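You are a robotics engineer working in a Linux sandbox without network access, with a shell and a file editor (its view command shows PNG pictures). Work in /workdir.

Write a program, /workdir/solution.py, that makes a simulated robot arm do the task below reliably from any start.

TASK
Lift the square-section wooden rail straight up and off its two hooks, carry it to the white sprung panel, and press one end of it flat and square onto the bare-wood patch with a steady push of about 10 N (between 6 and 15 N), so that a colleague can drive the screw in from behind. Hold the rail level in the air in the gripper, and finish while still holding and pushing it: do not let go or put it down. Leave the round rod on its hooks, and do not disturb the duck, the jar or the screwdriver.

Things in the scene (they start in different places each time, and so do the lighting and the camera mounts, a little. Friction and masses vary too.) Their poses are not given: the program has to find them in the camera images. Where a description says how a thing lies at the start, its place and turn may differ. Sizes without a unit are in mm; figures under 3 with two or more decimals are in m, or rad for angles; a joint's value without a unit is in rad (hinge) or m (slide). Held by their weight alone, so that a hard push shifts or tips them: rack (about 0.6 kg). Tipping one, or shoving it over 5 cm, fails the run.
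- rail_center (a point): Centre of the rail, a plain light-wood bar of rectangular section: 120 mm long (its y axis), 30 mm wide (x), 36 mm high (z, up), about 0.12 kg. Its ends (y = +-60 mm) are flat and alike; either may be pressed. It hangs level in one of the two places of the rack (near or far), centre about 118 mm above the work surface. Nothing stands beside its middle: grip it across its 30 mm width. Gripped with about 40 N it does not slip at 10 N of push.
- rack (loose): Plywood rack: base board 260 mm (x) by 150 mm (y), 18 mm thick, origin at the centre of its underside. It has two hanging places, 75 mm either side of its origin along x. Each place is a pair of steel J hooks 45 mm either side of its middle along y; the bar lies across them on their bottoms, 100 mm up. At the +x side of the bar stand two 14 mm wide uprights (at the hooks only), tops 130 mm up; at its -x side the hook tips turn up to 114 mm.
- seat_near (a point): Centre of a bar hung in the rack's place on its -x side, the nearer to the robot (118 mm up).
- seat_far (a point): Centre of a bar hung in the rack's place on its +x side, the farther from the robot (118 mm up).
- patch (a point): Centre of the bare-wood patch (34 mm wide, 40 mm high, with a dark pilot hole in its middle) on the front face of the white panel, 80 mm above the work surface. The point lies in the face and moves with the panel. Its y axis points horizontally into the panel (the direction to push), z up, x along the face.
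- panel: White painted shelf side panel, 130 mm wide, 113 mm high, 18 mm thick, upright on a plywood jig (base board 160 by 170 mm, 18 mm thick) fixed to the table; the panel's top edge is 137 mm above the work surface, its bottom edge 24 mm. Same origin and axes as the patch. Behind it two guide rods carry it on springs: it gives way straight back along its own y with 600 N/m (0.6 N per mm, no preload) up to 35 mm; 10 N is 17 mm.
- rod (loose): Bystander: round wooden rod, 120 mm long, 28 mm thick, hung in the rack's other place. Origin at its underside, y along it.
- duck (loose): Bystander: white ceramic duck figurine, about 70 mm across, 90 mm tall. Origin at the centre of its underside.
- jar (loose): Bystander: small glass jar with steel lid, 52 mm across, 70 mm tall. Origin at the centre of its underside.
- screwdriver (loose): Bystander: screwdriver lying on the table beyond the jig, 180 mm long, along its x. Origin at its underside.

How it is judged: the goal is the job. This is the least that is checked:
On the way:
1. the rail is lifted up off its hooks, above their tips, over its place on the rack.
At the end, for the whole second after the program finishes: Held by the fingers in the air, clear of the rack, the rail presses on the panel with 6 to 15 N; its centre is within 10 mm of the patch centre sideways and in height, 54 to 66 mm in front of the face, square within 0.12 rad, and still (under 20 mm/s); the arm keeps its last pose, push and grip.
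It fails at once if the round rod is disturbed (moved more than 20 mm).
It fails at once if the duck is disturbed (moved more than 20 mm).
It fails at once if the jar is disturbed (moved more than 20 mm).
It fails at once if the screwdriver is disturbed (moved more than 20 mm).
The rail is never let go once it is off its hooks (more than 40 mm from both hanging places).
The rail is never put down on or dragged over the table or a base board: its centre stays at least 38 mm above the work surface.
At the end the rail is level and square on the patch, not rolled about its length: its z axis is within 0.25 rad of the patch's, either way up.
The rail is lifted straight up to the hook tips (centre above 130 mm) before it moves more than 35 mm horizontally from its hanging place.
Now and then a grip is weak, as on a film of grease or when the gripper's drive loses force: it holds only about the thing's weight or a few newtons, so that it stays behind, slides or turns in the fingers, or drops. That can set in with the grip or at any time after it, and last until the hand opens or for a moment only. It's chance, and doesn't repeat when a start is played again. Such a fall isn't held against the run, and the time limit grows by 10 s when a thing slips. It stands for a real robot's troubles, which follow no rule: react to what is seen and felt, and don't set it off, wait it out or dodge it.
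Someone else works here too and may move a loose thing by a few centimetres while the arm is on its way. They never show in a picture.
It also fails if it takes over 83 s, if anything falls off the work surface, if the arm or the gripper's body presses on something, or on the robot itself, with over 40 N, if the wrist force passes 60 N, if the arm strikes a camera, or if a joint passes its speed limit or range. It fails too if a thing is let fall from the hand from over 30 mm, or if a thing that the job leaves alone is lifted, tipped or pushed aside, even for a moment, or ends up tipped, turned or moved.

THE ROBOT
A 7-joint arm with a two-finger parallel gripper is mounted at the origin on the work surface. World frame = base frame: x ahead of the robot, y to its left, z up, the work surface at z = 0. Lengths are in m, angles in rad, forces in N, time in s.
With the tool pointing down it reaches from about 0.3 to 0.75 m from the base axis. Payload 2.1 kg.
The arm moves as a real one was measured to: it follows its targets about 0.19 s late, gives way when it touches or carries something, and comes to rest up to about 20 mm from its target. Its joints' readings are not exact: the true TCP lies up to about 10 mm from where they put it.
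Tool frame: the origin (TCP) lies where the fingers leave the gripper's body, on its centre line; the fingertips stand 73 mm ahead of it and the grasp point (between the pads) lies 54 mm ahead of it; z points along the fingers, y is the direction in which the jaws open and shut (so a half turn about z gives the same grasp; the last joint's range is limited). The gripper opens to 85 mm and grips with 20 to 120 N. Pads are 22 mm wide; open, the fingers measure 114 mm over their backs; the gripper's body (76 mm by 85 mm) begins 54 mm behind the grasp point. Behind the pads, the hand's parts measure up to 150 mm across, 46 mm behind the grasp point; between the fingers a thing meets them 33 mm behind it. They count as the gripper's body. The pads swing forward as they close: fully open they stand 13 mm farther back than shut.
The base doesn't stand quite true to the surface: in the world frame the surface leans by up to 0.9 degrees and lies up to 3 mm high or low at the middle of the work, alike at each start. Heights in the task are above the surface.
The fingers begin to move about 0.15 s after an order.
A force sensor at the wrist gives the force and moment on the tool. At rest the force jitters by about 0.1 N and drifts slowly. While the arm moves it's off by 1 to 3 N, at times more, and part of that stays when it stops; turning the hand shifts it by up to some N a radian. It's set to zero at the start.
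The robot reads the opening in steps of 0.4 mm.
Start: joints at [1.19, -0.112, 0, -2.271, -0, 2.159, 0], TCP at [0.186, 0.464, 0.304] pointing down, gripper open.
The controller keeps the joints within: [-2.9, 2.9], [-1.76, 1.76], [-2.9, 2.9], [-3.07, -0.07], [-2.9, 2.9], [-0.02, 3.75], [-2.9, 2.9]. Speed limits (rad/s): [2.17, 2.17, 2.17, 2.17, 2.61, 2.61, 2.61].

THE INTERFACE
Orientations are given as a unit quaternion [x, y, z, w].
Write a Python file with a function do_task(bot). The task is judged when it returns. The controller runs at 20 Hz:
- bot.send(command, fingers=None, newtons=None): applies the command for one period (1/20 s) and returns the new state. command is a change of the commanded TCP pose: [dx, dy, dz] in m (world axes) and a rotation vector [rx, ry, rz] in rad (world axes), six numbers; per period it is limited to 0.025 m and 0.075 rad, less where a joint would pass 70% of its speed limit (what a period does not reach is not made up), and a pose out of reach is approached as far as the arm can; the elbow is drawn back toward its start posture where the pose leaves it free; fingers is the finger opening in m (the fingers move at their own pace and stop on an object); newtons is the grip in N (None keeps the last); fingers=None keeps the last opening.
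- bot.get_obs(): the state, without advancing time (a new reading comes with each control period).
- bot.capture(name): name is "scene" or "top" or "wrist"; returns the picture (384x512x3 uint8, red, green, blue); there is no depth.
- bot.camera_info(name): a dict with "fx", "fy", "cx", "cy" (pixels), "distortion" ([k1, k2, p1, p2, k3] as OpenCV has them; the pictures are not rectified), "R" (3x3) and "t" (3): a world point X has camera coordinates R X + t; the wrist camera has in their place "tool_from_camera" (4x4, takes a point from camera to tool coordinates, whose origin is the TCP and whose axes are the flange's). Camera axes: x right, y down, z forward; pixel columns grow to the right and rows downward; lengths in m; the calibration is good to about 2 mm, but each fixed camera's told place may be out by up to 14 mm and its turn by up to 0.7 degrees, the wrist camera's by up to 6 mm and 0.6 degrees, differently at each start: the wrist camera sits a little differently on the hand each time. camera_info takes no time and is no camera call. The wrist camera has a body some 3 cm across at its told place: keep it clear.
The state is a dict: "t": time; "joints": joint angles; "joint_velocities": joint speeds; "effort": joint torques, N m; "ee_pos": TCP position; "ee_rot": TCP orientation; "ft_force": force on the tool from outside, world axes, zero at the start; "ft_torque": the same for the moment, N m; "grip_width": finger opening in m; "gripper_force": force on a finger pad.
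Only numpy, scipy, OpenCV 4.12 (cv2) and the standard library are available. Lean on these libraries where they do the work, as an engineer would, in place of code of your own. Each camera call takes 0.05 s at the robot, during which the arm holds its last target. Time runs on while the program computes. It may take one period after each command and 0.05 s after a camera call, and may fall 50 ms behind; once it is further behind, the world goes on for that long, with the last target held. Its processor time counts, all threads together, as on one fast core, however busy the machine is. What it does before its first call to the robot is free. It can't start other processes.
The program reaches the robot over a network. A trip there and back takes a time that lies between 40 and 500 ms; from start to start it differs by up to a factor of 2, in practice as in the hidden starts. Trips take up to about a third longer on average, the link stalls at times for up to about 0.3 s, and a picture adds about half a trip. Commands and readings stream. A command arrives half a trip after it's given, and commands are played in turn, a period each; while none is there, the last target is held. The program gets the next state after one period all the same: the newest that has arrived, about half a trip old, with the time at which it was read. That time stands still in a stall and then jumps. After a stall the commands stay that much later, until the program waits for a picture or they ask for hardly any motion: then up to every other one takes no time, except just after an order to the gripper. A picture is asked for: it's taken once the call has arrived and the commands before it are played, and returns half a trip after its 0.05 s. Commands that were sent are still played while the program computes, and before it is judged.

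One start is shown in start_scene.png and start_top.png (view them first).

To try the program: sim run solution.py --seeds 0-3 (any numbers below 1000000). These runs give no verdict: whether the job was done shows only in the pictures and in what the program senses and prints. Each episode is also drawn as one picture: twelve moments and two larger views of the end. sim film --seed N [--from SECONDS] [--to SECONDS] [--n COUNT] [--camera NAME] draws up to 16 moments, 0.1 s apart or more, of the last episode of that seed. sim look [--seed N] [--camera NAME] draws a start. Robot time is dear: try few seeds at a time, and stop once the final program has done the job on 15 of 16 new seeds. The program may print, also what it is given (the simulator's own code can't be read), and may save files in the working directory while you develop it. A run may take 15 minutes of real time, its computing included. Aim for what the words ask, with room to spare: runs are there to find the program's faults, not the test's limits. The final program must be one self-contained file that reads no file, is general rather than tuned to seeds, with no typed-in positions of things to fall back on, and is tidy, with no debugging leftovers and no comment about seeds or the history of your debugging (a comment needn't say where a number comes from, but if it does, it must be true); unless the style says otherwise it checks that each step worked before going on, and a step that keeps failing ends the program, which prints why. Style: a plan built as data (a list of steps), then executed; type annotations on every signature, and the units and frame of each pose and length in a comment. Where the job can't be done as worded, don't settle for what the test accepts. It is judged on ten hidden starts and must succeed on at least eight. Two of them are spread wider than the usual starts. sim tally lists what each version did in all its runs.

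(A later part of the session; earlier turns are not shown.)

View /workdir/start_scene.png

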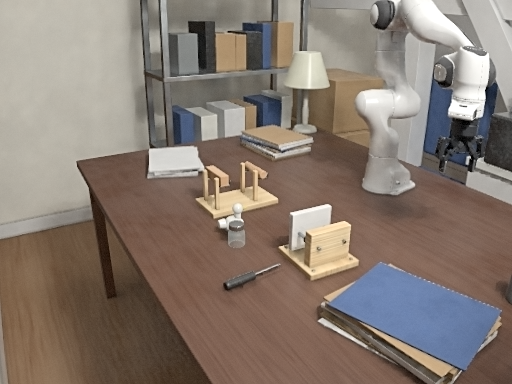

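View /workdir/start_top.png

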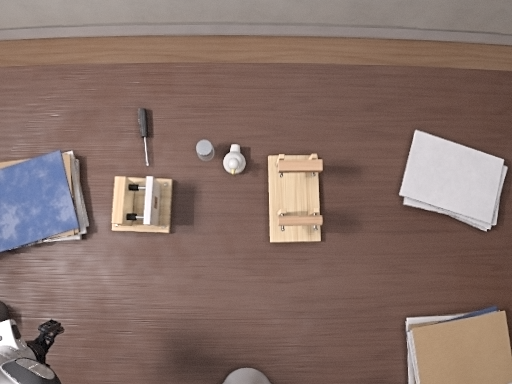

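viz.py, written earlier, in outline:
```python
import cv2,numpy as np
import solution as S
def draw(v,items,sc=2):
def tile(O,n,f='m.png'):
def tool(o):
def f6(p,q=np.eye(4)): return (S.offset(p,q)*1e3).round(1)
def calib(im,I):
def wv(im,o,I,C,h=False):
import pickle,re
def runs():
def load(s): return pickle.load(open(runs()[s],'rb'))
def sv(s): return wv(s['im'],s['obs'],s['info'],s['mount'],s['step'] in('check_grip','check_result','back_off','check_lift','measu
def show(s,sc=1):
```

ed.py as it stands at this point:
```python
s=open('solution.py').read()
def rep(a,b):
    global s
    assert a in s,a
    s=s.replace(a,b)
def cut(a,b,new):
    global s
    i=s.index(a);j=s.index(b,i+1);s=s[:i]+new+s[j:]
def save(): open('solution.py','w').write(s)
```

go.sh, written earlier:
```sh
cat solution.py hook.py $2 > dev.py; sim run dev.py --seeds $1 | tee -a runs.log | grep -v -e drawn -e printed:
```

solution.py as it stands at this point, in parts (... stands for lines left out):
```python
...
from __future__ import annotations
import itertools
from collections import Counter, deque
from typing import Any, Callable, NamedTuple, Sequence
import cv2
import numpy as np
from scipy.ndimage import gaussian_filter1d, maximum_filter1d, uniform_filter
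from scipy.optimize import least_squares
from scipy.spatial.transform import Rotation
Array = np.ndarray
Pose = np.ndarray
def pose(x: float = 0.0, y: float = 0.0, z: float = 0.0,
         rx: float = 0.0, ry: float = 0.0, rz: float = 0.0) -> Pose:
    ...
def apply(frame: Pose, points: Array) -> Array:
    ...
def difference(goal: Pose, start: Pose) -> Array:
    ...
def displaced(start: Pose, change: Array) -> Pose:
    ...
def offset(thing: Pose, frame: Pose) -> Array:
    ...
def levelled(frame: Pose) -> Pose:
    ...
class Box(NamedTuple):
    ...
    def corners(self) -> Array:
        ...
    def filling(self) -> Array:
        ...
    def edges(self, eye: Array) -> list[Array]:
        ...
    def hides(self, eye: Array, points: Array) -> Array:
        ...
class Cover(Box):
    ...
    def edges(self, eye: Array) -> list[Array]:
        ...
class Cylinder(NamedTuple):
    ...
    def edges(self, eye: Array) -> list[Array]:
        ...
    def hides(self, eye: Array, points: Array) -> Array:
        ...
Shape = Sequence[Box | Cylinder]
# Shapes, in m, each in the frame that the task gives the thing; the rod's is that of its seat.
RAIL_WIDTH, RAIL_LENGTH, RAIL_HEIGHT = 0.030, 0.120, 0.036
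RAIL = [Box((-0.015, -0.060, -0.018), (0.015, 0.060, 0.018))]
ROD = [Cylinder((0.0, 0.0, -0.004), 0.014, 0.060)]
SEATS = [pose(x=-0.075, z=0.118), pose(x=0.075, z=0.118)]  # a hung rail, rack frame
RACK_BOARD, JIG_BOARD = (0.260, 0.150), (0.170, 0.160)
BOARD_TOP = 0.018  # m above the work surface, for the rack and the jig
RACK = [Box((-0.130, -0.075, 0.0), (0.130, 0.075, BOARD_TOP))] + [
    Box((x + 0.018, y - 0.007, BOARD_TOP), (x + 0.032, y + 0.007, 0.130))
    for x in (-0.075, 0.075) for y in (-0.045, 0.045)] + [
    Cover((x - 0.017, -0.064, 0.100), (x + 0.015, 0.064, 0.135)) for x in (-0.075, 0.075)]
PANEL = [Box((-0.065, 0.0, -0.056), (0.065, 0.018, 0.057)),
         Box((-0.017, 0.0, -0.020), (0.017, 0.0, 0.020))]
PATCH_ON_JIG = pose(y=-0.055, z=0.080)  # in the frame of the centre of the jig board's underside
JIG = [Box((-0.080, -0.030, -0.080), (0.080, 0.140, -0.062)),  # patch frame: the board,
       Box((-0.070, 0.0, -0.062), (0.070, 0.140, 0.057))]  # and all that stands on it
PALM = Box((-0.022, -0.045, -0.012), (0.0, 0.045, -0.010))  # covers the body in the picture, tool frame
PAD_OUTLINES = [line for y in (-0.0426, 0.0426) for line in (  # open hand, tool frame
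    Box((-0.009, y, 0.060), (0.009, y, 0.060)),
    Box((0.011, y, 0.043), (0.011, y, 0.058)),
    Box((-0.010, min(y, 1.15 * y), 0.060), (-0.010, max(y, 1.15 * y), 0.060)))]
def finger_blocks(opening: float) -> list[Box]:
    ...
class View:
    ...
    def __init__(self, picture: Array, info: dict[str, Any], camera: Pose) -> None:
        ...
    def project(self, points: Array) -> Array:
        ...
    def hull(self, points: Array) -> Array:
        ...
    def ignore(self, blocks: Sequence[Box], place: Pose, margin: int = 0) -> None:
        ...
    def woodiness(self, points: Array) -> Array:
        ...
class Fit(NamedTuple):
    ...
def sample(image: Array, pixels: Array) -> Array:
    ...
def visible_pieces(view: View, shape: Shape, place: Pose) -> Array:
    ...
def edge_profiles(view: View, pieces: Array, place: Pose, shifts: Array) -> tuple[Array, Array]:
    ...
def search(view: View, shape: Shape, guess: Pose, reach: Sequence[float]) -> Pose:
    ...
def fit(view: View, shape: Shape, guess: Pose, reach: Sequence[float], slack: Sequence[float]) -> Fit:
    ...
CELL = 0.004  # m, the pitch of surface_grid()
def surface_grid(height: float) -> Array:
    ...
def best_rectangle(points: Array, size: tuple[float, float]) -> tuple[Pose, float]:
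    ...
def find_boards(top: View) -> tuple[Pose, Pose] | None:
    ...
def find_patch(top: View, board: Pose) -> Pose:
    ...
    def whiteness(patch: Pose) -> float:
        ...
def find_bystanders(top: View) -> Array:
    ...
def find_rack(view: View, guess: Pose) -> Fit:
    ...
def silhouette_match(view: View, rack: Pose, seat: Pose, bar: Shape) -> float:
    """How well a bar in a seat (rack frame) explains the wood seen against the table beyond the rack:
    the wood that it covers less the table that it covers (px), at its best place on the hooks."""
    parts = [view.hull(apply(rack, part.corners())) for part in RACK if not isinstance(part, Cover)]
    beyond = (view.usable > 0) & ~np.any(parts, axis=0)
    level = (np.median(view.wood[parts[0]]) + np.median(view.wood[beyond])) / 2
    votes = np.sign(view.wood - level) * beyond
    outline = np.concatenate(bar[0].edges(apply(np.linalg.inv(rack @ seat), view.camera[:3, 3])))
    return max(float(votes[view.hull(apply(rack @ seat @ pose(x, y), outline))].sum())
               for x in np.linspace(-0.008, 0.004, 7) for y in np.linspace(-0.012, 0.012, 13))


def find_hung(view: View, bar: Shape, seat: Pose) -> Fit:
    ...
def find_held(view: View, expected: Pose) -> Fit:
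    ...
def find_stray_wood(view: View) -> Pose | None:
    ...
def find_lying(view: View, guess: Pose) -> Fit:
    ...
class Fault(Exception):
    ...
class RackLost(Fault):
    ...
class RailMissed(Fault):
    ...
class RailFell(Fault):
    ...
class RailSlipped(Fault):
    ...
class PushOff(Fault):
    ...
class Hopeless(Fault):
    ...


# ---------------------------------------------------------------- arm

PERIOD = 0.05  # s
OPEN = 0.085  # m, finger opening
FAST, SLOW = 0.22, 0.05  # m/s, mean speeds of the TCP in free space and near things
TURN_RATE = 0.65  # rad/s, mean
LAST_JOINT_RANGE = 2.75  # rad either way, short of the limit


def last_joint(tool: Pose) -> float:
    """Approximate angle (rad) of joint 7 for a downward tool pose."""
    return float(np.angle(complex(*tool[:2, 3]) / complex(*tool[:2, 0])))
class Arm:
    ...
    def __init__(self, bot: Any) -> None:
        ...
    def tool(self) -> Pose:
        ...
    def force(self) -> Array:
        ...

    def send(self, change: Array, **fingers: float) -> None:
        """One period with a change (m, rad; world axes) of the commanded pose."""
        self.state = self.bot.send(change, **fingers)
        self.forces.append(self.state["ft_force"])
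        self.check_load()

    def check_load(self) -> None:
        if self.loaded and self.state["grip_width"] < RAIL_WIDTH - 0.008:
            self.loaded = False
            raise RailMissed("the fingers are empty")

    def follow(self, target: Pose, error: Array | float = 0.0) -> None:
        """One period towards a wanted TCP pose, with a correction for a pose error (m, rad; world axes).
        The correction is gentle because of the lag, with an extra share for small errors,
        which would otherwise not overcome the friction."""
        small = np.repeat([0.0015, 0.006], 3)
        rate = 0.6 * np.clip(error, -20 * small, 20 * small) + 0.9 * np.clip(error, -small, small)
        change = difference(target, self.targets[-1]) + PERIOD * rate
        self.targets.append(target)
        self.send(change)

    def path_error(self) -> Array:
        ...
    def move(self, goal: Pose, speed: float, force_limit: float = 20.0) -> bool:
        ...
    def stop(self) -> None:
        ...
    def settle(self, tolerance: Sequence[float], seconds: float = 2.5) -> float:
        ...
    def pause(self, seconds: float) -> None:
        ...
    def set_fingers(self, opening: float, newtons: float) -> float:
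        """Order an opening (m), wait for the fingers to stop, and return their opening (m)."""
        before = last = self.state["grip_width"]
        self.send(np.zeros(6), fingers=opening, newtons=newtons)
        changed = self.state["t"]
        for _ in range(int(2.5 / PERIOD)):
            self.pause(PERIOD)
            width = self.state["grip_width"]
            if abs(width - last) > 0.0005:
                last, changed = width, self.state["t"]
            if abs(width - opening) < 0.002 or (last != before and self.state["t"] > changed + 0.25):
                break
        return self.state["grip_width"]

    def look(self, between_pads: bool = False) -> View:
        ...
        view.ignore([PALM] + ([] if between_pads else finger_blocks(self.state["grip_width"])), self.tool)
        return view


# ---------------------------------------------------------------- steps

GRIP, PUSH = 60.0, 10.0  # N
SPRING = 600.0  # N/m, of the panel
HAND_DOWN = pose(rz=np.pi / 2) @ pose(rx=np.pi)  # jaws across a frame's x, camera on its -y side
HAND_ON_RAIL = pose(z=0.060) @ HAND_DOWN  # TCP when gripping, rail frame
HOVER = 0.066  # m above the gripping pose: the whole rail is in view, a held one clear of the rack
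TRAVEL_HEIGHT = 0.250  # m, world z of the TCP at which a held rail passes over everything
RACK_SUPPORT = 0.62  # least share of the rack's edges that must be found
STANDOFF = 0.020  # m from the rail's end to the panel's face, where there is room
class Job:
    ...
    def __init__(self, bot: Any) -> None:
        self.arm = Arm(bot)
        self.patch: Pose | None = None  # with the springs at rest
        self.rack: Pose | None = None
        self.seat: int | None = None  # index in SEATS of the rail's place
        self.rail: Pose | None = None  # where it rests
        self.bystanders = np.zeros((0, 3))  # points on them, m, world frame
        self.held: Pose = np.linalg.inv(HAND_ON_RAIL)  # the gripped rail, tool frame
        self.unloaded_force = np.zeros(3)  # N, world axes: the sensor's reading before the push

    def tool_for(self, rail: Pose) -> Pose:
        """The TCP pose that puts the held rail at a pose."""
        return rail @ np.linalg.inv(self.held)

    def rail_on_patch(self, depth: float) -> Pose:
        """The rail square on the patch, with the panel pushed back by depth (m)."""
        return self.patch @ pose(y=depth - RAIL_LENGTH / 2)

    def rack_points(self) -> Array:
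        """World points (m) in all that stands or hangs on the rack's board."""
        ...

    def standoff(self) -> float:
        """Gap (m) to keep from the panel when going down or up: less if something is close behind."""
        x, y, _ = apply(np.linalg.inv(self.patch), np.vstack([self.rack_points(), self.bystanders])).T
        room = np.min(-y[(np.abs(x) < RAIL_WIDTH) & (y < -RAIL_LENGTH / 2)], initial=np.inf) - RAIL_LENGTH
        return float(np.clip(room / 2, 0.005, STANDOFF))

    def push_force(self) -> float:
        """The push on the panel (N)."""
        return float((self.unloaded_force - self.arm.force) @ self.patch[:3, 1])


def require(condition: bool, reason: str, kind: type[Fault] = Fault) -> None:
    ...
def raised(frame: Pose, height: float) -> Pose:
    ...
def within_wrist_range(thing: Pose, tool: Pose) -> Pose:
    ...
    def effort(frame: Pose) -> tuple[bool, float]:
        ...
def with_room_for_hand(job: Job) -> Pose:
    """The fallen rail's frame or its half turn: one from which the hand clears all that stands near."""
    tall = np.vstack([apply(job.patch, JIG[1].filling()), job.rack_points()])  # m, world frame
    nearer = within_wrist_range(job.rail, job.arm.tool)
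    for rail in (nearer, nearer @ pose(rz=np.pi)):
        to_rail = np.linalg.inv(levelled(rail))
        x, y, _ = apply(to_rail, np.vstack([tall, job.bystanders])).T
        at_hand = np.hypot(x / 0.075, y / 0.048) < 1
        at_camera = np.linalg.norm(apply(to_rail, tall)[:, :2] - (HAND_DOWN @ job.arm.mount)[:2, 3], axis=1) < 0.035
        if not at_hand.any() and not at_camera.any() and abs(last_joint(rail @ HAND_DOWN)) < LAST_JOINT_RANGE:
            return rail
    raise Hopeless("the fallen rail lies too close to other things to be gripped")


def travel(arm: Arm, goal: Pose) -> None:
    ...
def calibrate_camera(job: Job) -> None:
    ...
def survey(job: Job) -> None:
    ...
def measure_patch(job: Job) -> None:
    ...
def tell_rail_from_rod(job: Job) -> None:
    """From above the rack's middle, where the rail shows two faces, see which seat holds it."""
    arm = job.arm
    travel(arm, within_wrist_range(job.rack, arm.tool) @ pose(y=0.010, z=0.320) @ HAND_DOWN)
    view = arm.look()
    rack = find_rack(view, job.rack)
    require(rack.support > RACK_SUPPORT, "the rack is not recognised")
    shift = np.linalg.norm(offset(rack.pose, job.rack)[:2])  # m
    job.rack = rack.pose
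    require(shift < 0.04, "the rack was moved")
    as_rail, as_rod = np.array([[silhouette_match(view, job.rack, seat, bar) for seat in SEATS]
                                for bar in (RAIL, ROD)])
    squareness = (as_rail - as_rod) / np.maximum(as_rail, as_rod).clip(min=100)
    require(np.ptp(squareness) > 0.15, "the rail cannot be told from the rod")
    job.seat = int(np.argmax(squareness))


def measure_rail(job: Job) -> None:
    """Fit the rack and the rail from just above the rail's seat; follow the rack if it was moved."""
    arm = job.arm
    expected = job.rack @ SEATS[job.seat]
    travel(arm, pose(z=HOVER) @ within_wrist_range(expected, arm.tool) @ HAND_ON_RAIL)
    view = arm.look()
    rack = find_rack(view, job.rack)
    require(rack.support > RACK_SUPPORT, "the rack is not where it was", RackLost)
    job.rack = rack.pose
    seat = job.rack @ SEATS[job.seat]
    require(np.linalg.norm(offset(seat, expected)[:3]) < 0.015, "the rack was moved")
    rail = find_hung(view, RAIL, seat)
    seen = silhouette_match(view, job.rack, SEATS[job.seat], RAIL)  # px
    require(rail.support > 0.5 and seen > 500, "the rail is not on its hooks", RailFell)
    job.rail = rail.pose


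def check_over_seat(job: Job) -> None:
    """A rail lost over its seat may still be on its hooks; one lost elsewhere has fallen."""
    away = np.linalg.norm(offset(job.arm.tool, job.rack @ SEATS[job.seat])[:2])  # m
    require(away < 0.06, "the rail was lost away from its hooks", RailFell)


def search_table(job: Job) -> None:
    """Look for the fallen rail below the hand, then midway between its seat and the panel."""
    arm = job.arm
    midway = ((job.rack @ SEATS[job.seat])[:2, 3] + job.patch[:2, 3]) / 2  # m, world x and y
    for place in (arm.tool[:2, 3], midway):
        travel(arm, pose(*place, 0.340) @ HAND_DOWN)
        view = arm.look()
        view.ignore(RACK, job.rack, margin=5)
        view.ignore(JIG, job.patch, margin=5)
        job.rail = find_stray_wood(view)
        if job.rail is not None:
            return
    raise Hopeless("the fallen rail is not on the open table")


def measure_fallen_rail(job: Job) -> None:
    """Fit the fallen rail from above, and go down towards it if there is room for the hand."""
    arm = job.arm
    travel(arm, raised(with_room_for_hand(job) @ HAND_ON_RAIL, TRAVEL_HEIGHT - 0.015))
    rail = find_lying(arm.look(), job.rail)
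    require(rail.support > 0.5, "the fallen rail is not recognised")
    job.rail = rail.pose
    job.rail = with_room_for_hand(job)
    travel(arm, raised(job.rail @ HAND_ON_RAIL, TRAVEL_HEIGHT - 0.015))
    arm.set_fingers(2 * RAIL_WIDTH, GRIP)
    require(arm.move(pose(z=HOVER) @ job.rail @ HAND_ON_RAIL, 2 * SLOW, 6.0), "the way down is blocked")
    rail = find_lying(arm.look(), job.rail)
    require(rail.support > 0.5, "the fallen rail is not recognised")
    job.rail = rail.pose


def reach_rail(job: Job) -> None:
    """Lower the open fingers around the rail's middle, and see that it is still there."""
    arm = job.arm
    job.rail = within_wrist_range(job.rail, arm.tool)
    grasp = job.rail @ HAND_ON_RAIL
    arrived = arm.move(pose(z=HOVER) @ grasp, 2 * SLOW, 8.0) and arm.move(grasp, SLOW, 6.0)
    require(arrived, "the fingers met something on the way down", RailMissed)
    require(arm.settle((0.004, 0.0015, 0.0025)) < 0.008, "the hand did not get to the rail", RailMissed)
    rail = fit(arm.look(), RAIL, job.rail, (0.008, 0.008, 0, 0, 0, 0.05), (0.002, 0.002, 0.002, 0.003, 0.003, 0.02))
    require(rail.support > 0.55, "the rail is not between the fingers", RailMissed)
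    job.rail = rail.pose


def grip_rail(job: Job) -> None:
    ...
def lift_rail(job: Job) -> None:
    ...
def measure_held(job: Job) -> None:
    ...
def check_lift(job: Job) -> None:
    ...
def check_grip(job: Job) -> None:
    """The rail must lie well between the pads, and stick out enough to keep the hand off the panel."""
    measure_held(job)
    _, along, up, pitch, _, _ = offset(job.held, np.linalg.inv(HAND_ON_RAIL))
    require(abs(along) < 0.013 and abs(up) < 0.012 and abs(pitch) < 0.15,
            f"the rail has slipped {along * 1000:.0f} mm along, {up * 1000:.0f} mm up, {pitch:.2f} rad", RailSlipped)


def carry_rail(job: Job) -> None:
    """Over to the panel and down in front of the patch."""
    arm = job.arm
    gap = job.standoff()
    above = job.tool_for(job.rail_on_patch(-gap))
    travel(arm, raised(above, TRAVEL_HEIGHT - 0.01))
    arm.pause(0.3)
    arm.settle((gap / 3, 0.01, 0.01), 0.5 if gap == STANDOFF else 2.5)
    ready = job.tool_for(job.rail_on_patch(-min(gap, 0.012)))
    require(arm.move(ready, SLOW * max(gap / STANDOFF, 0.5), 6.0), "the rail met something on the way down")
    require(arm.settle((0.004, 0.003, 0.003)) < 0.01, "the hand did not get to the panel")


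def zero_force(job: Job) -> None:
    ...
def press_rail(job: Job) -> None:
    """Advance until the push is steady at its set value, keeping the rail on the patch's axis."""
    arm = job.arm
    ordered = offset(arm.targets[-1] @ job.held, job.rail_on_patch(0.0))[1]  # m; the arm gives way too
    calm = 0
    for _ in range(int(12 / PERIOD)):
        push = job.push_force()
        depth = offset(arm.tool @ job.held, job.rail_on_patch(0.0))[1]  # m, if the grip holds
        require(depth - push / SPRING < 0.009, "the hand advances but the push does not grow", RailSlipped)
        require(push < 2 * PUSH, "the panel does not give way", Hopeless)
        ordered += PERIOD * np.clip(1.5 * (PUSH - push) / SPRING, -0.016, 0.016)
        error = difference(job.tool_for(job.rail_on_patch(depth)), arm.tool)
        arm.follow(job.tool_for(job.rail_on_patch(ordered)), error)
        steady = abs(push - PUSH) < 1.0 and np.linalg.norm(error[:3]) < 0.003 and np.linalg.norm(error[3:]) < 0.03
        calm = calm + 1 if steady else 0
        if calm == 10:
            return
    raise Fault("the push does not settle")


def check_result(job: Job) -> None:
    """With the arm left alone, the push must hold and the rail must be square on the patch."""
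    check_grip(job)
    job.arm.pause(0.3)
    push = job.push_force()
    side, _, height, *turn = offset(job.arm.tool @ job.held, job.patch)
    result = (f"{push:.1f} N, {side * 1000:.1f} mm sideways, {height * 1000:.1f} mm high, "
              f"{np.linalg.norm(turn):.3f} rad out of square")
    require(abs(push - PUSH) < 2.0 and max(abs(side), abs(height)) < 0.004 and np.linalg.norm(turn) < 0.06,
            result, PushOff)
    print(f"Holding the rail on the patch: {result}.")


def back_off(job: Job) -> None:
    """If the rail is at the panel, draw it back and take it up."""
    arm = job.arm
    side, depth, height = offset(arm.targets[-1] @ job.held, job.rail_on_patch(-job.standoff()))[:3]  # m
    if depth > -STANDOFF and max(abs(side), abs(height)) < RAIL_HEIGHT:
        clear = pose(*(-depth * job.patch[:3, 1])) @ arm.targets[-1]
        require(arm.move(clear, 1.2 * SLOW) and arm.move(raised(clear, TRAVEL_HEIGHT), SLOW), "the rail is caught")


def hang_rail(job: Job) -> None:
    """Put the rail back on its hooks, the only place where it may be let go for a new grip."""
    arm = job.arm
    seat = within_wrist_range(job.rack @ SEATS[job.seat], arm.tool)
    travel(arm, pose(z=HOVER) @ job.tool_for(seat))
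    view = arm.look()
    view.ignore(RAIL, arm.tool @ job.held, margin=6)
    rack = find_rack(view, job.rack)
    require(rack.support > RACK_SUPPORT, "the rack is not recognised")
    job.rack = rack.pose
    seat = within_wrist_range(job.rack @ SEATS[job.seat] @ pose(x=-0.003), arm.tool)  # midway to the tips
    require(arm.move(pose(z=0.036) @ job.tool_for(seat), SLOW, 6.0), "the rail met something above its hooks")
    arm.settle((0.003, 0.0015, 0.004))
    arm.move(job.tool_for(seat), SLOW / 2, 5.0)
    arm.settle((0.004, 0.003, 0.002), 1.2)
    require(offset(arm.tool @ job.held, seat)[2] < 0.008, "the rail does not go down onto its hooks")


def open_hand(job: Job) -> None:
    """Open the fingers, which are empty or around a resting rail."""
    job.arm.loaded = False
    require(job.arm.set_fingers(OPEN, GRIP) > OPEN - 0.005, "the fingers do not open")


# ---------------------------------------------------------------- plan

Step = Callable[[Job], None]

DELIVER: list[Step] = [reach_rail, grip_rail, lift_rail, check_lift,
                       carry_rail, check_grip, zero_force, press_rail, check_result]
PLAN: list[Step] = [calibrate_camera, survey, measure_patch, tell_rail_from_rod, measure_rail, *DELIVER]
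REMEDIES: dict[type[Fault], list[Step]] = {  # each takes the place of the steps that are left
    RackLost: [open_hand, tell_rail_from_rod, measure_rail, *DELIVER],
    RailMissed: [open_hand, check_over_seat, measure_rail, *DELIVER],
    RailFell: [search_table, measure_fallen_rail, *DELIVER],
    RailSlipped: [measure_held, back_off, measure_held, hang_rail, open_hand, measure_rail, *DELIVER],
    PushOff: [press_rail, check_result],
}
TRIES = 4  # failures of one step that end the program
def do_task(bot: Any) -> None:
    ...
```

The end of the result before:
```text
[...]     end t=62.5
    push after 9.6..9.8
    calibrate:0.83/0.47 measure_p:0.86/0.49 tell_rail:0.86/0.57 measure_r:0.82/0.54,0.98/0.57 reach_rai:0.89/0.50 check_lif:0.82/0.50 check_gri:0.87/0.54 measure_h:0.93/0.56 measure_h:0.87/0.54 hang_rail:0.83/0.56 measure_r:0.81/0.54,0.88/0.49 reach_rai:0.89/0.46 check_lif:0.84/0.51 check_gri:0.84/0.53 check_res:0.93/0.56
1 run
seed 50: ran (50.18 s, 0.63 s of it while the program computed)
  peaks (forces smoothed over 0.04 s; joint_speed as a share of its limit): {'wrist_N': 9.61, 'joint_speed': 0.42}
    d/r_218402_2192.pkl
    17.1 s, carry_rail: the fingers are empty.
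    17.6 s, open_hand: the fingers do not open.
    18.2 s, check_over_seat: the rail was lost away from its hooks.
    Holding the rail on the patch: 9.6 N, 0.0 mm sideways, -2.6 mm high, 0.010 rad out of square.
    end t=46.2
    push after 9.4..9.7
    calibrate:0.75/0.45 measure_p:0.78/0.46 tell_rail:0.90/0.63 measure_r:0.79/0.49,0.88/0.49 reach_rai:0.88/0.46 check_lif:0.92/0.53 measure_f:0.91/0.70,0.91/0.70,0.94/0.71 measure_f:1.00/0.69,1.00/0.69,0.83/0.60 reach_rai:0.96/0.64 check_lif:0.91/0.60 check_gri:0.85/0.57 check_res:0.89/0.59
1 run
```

```bash
cd /workdir; python3 -c "
from viz import *;from solution import *
D=load(58);j=D['shots'][-1]['job'];P=j['patch'];print(f6(j['rack'],P),j['seat'])
for b in RACK[1:]: q=apply(np.linalg.inv(P)@j['rack'],b.corners())*1e3;print(q.min(0).round(),q.max(0).round())
for n,T,o in D['log'][::3]:
  if 18<o['t']<24:print(o['t'],f6(tool(o)@j['held'],P),o['ft_force'].round(1),o['ft_torque'].round(2))
tile([show(s) for s in D['shots'][1:]]+[show(s) for s in load(50)['shots'][7:11]],4)"; sim film --seed 58 --from 20 --to 23 --n 6 --camera wrist
```

View /workdir/m.png

```text
[ -93.6 -164.   -74.2  -18.4    0.5  -24.9] 0
[-152. -215.  -55.] [-137. -198.   57.]
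[-150. -125.  -57.] [-135. -108.   55.]
[  -2. -218.  -56.] [  13. -202.   57.]
[   0. -128.  -57.] [  15. -112.   55.]
[-187. -225.   25.] [-152.  -95.   62.]
[ -37. -228.   25.] [ -2. -99.  62.]
18.15 [-57.8 -97.9 103.1 -14.2 -29.5  20.4] [ 1.2  0.4 -1.2] [0.01 0.   0.  ]
18.2917 [-32.1 -82.8 101.3  -6.1 -29.6  23. ] [ 0.5  2.  -1.8] [ 0.03 -0.03  0.  ]
18.375 [-19.4 -75.6 100.2  -1.5 -29.2  24.3] [ 1.7  1.3 -2.3] [ 0.05 -0.05 -0.  ]
18.6 [  0.2 -66.2  96.7   6.4 -26.5  26.3] [-0.   0.4 -1. ] [ 0.03 -0.07 -0.  ]
18.6917 [  2.3 -65.9  95.9   7.7 -25.4  26.6] [ 0.2  0.3 -1.4] [-0.03 -0.05  0.01]
18.9 [  3.  -66.2  96.    8.1 -24.6  26.4] [ 0.2  0.  -0.9] [-0.05 -0.02 -0.01]
19.025 [  2.9 -66.3  96.2   8.3 -23.5  25.9] [ 0.3  0.2 -0.9] [-0.04 -0.01  0.  ]
19.2 [  2.4 -66.9  96.8   8.5 -20.   22.7] [ 0.2  0.  -1.1] [-0.05 -0.02  0.  ]
19.3417 [  2.2 -67.   97.5   8.5 -17.   19.4] [-0.   0.  -1.3] [-0.04 -0.03  0.  ]
19.5 [  2.1 -66.5  98.2   8.5 -13.8  15.8] [ 0.1  0.1 -1.3] [-0.04 -0.04  0.  ]
19.6167 [  2.  -66.1  98.7   8.6 -11.4  13.1] [ 0.   0.2 -1. ] [-0.05 -0.04  0.  ]
19.7917 [  1.8 -65.5  99.4   8.6  -8.    9.2] [ 0.2  0.3 -1.3] [-0.04 -0.04  0.  ]
19.9083 [  1.7 -65.2  99.8   8.6  -6.    6.7] [ 0.1  0.5 -1.3] [-0.04 -0.05  0.  ]
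20.075 [  1.6 -64.6 100.3   8.6  -3.3   3.5] [ 0.1  0.6 -1.3] [-0.05 -0.05  0.  ]
20.2333 [  1.5 -64.1 100.8   8.5  -1.1   0.8] [ 0.3  0.3 -1. ] [-0.04 -0.05  0.01]
20.35 [  1.4 -63.8 101.    8.4   0.3  -1. ] [ 0.3  0.4 -1.2] [-0.04 -0.05  0.01]
20.475 [  1.2 -63.8 101.    7.6   1.4  -2.5] [ 0.4  0.3 -1.4] [-0.03 -0.05  0.  ]
20.6417 [  1.1 -63.8 101.    6.    2.4  -4.2] [ 0.2  0.2 -1.1] [-0.03 -0.05  0.01]
20.85 [  0.8 -64.1 100.2   4.    4.2  -5.5] [ 0.   0.5 -0.9] [-0.03 -0.07  0.01]
20.9917 [  0.1 -64.3  98.2   3.2   8.   -5.9] [ 0.3  0.6 -1.1] [-0.02 -0.07  0.01]
21.125 [ -0.7 -64.5  95.6   2.8  13.   -5.7] [ 0.1  0.4 -0.9] [-0.01 -0.08  0.01]
21.3 [ -2.  -64.8  91.6   2.6  20.4  -5.2] [-0.3  0.5 -1.1] [-0.01 -0.09  0.  ]
21.45 [ -3.2 -65.   87.9   2.9  27.2  -4.6] [ 0.  -0.1 -1.1] [-0.01 -0.11  0.01]
21.5917 [ -3.8 -65.2  84.1   3.   31.8  -4. ] [ 0.   0.1 -1.1] [-0.01 -0.1   0.01]
21.7167 [ -3.  -65.6  80.5   2.5  31.4  -3.8] [-0.4  0.2 -1.5] [-0.01 -0.11  0.01]
21.9 [ -1.5 -66.   74.1   2.   29.   -3.6] [ 0.3 -0.1 -1.4] [-0.   -0.12  0.01]
22.0417 [ -0.4 -66.3  70.2   0.2  25.3  -3.4] [-0.8  0.   4.1] [-0.24  0.1  -0.07]
22.2 [  1.4 -66.6  69.9  -2.1  17.   -3. ] [-2.   0.4  6.3] [-0.29  0.3  -0.09]
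22.35 [  2.8 -66.9  69.5  -4.    9.4  -2.7] [-3.   0.7 10.1] [-0.47  0.58 -0.13]
22.4583 [  3.8 -67.   69.3  -5.4   4.3  -2.4] [-3.8  0.8 12.9] [-0.59  0.79 -0.18]
22.6417 [  5.2 -67.1  68.9  -7.8  -3.4  -2.9] [-5.5  0.6 18. ] [-0.82  1.19 -0.25]
22.8 [  6.2 -67.1  68.3  -9.6  -9.5  -3.1] [-3.7  0.6 16. ] [-0.66  0.61 -0.18]
22.8833 [  6.3 -67.1  68.4 -10.1 -10.2  -2.9] [-4.   0.6 12.9] [-0.53  0.88 -0.18]
23.1 [  6.4 -67.4  69.2 -10.6 -10.5  -3.1] [ 0.1  0.6 -0.3] [ 0.01 -0.08  0.  ]
23.25 [  5.9 -67.6  69.7 -10.2  -6.6  -3.6] [-0.1  0.2 -1.8] [-0.   -0.02  0.01]
23.4 [  6.7 -68.2  76.1  -9.7  -1.   -4.2] [ 0.2  0.2 -2. ] [-0.   -0.03  0.  ]
23.5333 [  8.  -68.8  89.2 -10.6   0.2  -4.6] [ 0.4  0.1 -1.5] [ 0.01 -0.06 -0.  ]
23.6833 [  8.7 -69.2 104.4 -12.7  -3.2  -4.8] [-0.3 -0.3 -0.1] [ 0.01 -0.04  0.01]
23.825 [  9.  -69.2 110.  -14.4  -8.4  -4.7] [ 0.   0.2 -0.2] [-0.   -0.01  0.  ]
23.9583 [  7.2 -68.7 108.2 -13.5  -4.3  -4.6] [ 0.5  0.1 -0.8] [ 0.01 -0.05  0.01]
picture: /workdir/pics/part_0_58.png
```

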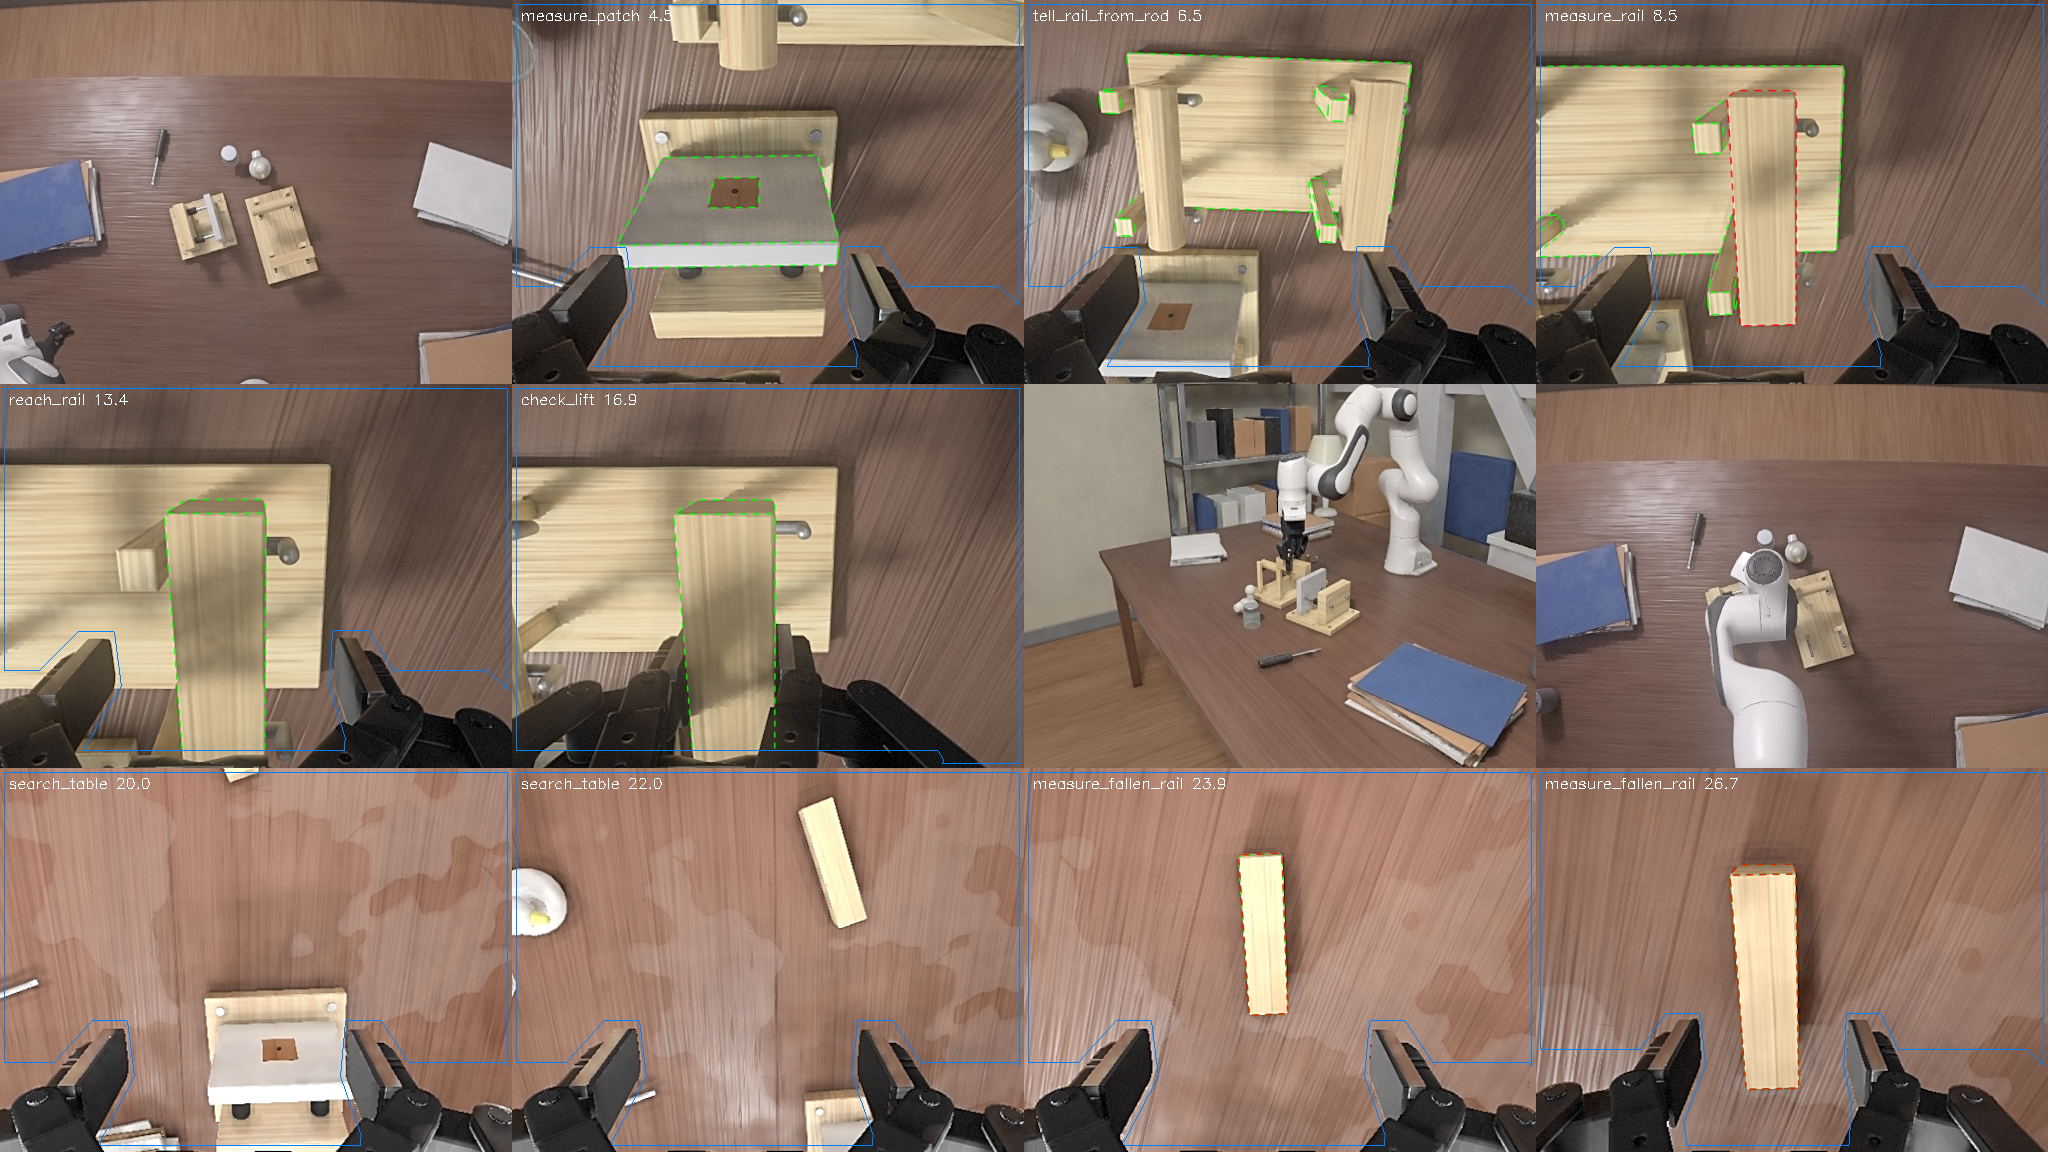

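```bash
cd /workdir; python3 - <<'E'
from ed import *
cut("RACK = [Box","PANEL = ",'''RACK_BASE = Box((-0.130, -0.075, 0.0), (0.130, 0.075, BOARD_TOP))
UPRIGHTS = [Box((x + 0.018, y - 0.007, BOARD_TOP), (x + 0.032, y + 0.007, 0.130))
            for x in (-0.075, 0.075) for y in (-0.045, 0.045)]
BARS = [Cover((x - 0.017, -0.064, 0.100), (x + 0.015, 0.064, 0.135)) for x in (-0.075, 0.075)]
HOOKS = [Cover((x - 0.032, -0.049, 0.092), (x + 0.018, 0.049, 0.114)) for x in (-0.075, 0.075)]
RACK = [RACK_BASE, *UPRIGHTS, *BARS]
''')
rep("for part in RACK if not isinstance(part, Cover)]","for part in (RACK_BASE, *UPRIGHTS)]")
cut("    def rail_on_patch","    def push_force",'''    def rail_on_patch(self, depth: float, side: float = 0.0) -> Pose:
        """The rail square on the panel, pushed in by depth (m) and beside the patch by side (m).
        Coming in from the side it keeps a little low, to pass under the end of the rod."""
        return self.patch @ pose(side, depth - RAIL_LENGTH / 2, -0.0025 if self.entry else 0.0)

    def rack_points(self, blocks: Sequence[Box]) -> Array:
        """World points (m) spread through some blocks of the rack."""
        return apply(self.rack, np.vstack([block.filling() for block in blocks]))

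    def room(self, sides: Sequence[float], blocks: Sequence[Box]) -> float:
        """Free length (m) behind a rail that touches the panel anywhere between some places (m, patch x),
        up to the bystanders or the given blocks of the rack."""
        x, y, _ = apply(np.linalg.inv(self.patch), np.vstack([self.rack_points(blocks), self.bystanders])).T
        lane = RAIL_WIDTH / 2 + 0.010
        behind = (x > min(sides) - lane) & (x < max(sides) + lane) & (y < -RAIL_LENGTH / 2)
        return float(np.min(-y[behind], initial=np.inf)) - RAIL_LENGTH

    def standoff(self) -> float:
        """Gap (m) to keep from the panel when going down or up: less if something is close behind."""
        return min(self.room([self.entry], UPRIGHTS + HOOKS + BARS) / 2, STANDOFF)

''')
rep("job.rack_points()])  # m, world frame","job.rack_points(UPRIGHTS + HOOKS + BARS)])")
rep("        self.unloaded_force = ","        self.entry = 0.0  # m, patch x: where the rail goes down in front of the panel\n        self.unloaded_force = ")
rep('def carry_rail','''def choose_entry(job: Job) -> None:
    """Go down straight in front of the patch if the rail fits there, else as little aside as it takes."""
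    for millimetres in sorted(range(-55, 56, 5), key=abs):
        job.entry = millimetres / 1000
        if job.standoff() > STANDOFF / 2 and job.room([0.0, job.entry], UPRIGHTS + HOOKS) > 0.004 - PUSH / SPRING:
            return
    raise Hopeless("there is no room for the rail in front of the panel")


def carry_rail''')
rep("job.rail_on_patch(-gap))","job.rail_on_patch(-gap, job.entry))");rep("(-min(gap, 0.012))","(-min(gap, 0.012), job.entry)")
rep("SLOW * max(gap / STANDOFF, 0.5), 6.0","SLOW * gap / STANDOFF, TOUCH")
rep("SLOW, 6.0)","SLOW, TOUCH)");rep("SLOW / 2, 5.0)","SLOW / 2, TOUCH)");rep("2 * SLOW, 8.0)","2 * SLOW, 2 * TOUCH)");rep("2 * SLOW, TOUCH)","2 * SLOW, 2 * TOUCH)")
rep("SPRING = 600.0","TOUCH = 4.0  # N, change of the wrist force that stops a slow move\nSPRING = 600.0")
cut('    """Advance until the push','        calm = calm + 1 if steady','''    """Advance until the push is steady at its set value, with the rail on the patch's axis.
    A rail that came down beside the patch slides over once its far end clears the rack."""
    arm = job.arm
    touching = job.rail_on_patch(0.0)
    side, ordered = offset(arm.targets[-1] @ job.held, touching)[:2]  # m, patch axes; the arm gives way too
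    room = job.room([0.0, side], UPRIGHTS + HOOKS)
    calm = 0
    for _ in range(int(15 / PERIOD)):
        push = job.push_force()
        actual_side, depth = offset(arm.tool @ job.held, touching)[:2]  # m, if the grip holds
        require(depth - push / SPRING < 0.009, "the hand advances but the push does not grow", RailSlipped)
        require(push < 2 * PUSH, "the panel does not give way", Hopeless)
        ordered += PERIOD * np.clip(1.5 * (PUSH - push) / SPRING, -CREEP, CREEP)
        if depth + room > 0.003:
            side -= np.clip(side, -PERIOD * CREEP, PERIOD * CREEP)
        error = difference(job.tool_for(job.rail_on_patch(depth, actual_side if side else 0.0)), arm.tool)
        arm.follow(job.tool_for(job.rail_on_patch(ordered, side)), error)
        in_place = side == 0 and np.linalg.norm(error[:3]) < 0.003 and np.linalg.norm(error[3:]) < 0.03
        steady = in_place and abs(push - PUSH) < 1.0
''')
rep("TURN_RATE = ","CREEP = 0.016  # m/s, at the panel\nTURN_RATE = ")
rep("max(abs(side), abs(height)) < 0.004","max(abs(side), abs(height)) < 0.005")
rep("[reach_rail, grip_rail","[choose_entry, reach_rail, grip_rail")
import ed
s=ed.s;i=s.index('def choose_entry');j=s.index('def carry_rail');z=s[i:j];rep(z,'');rep('def reach_rail',z+'def reach_rail')
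rep('''            if abs(width - opening) < 0.002 or (last != before and self.state["t"] > changed + 0.25):''','''            blocked = opening < last < before and self.state["t"] > changed + 0.25
            if blocked or abs(width - opening) < 0.002:''')
cut("    rail = fit(arm.look(), RAIL, job.rail","    job.rail = rail.pose",'''    view = arm.look()
    if np.linalg.norm(offset(job.rail, job.rack @ SEATS[job.seat])[:3]) < 0.04:
        moved = np.linalg.norm(offset(find_rack(view, job.rack).pose, job.rack)[:2])  # m
        require(moved < 0.008, "the rack was moved", RailMissed)
    rail = fit(view, RAIL, job.rail, (0.008, 0.008, 0, 0, 0, 0.05), (0.002, 0.002, 0.002, 0.003, 0.003, 0.02))
    require(rail.support > 0.55 and abs(offset(rail.pose, arm.tool)[1]) < 0.006,
            "the rail is not midway between the fingers", RailMissed)
''')
rep('''    as_rail, as_rod = ''','''    view.ignore(JIG, job.patch)
    as_rail, as_rod = ''')
cut("    def check_load","    def follow",'''    def check_load(self) -> None:
        """Raise if the fingers have closed on the place where the rail should be."""
        if self.loaded and self.state["grip_width"] < RAIL_WIDTH - 0.008:
            self.loaded = False
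            raise RailMissed("the fingers are empty")

''')
rep('''    job.arm.loaded = False
''','''    job.arm.loaded = False
    job.let_go = job.arm.tool
''')
rep("        self.entry = 0.0","        self.let_go: Pose | None = None  # the TCP when the hand last parted from the rail\n        self.entry = 0.0")
rep("offset(job.arm.tool, job.rack @ SEATS[job.seat])[:2])","offset(job.let_go, job.rack @ SEATS[job.seat])[:2])")
rep("(arm.tool[:2, 3], midway)","(job.let_go[:2, 3], midway)");rep("rail below the hand, then","rail where it was lost, then")
cut('    """If the rail is at the panel','def hang_rail','''    """If the rail is at the panel, take it out the way it came."""
    arm = job.arm
    side, depth, height = offset(arm.targets[-1] @ job.held, job.rail_on_patch(-job.standoff(), job.entry))[:3]
    if depth < -STANDOFF or abs(side) > RAIL_LENGTH or height > RAIL_HEIGHT:  # m, patch axes
        return
    if job.entry:
        aside = pose(*(-side * job.patch[:3, 0])) @ arm.targets[-1]
        require(arm.move(aside, CREEP, 2 * TOUCH), "the rail is caught between the panel and the rack", Hopeless)
    clear = pose(*(-depth * job.patch[:3, 1])) @ arm.targets[-1]
    require(arm.move(clear, 1.2 * SLOW) and arm.move(raised(clear, TRAVEL_HEIGHT), SLOW), "the rail is caught")


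''')
save()
E
cat > t10.py <<'E'
from viz import *;from solution import *;import time
for k in runs():
    D=load(k)
    for s in D['shots']:
        if s['step']=='reach_rail' and s['job']['rail'][2,3]>.08:
            t=time.process_time();r=find_rack(sv(s),s['job']['rack']);print(k,f6(r.pose,s['job']['rack'])[:3],round(r.support,2),round(time.process_time()-t,2),f6(s['after']['rail'],tool(s['obs']))[:3])
E
python3 t10.py; sh go.sh 58
```

```text
0 [-4.8 -1.6 -1.8] 0.79 0.54 [ 0.1 -5.4 60.6]
7 [-5.4 -2.2 -2.2] 0.83 0.49 [-2.3 -4.3 61. ]
1 [-2.2  3.4 -1.9] 0.76 2.16 [ 3.8 -2.  58.3]
1 [-0.7  0.7 -1.3] 0.87 0.48 [ 2.  -0.8 59. ]
10 [-3.8 -1.9 -2. ] 0.78 0.49 [-1.7 -4.  58.5]
11 [-0.4  0.3 -2.2] 0.95 0.42 [ 0.7 -0.9 59.5]
12 [-2.6  1.  -1. ] 0.82 0.54 [ 1.1 -2.  59.8]
13 [-3.5  2.1 -2.5] 0.8 0.49 [ 2.9 -3.3 59.6]
14 [-3.  -0.6 -1.9] 0.82 0.4 [ 0.9 -2.  57.9]
15 [-1.7  0.6 -2.3] 0.95 0.42 [ 0.4 -2.6 58. ]
16 [-1.4  2.4 -2.6] 0.85 0.56 [ 4.1 -2.5 58.7]
17 [-0.8  0.4 -0.5] 0.86 0.46 [ 0.5 -0.5 57.6]
58 [-0.7  0.8 -1.2] 0.92 0.38 [ 0.8 -0.5 61.2]
70 [-1.7  3.2 -1.6] 0.8 0.53 [ 3.2 -1.4 61.5]
37 [-3.7  2.  -1.7] 0.8 0.48 [ 2.7 -3.8 61.6]
18 [-0.4 -0.7 -2. ] 0.91 0.5 [-0.2  0.9 60.9]
57 [-1.  -0.2 -2.9] 0.91 0.48 [ 0.4 -0.4 62.1]
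57 [-0.9  0.6 -0.3] 0.84 0.48 [ 0.6 -1.8 63.1]
50 [-1.9  2.2 -1.2] 0.8 0.53 [ 4.9 -3.1 60. ]
seed 58: ran (35.82 s, 0.86 s of it while the program computed)
  peaks (forces smoothed over 0.04 s; joint_speed as a share of its limit): {'wrist_N': 10.35, 'joint_speed': 0.46}
    d/r_218527_0921.pkl
    Holding the rail on the patch: 10.0 N, -2.8 mm sideways, -2.5 mm high, 0.007 rad out of square.
    end t=32.0
    push after 9.8..10.1
    calibrate:1.00/0.56 measure_p:0.92/0.48 tell_rail:0.81/0.53 measure_r:0.84/0.53,0.80/0.47 reach_rai:0.93/0.59,0.91/0.48 check_lif:0.87/0.43 check_gri:0.68/0.30,0.53/0.20,0.68/0.29,0.68/0.29,0.73/0.33,0.64/0.27 check_res:0.57/0.30,0.27/0.09,0.42/0.17,0.51/0.27,0.35/0.12,0.22/0.10
1 run
```

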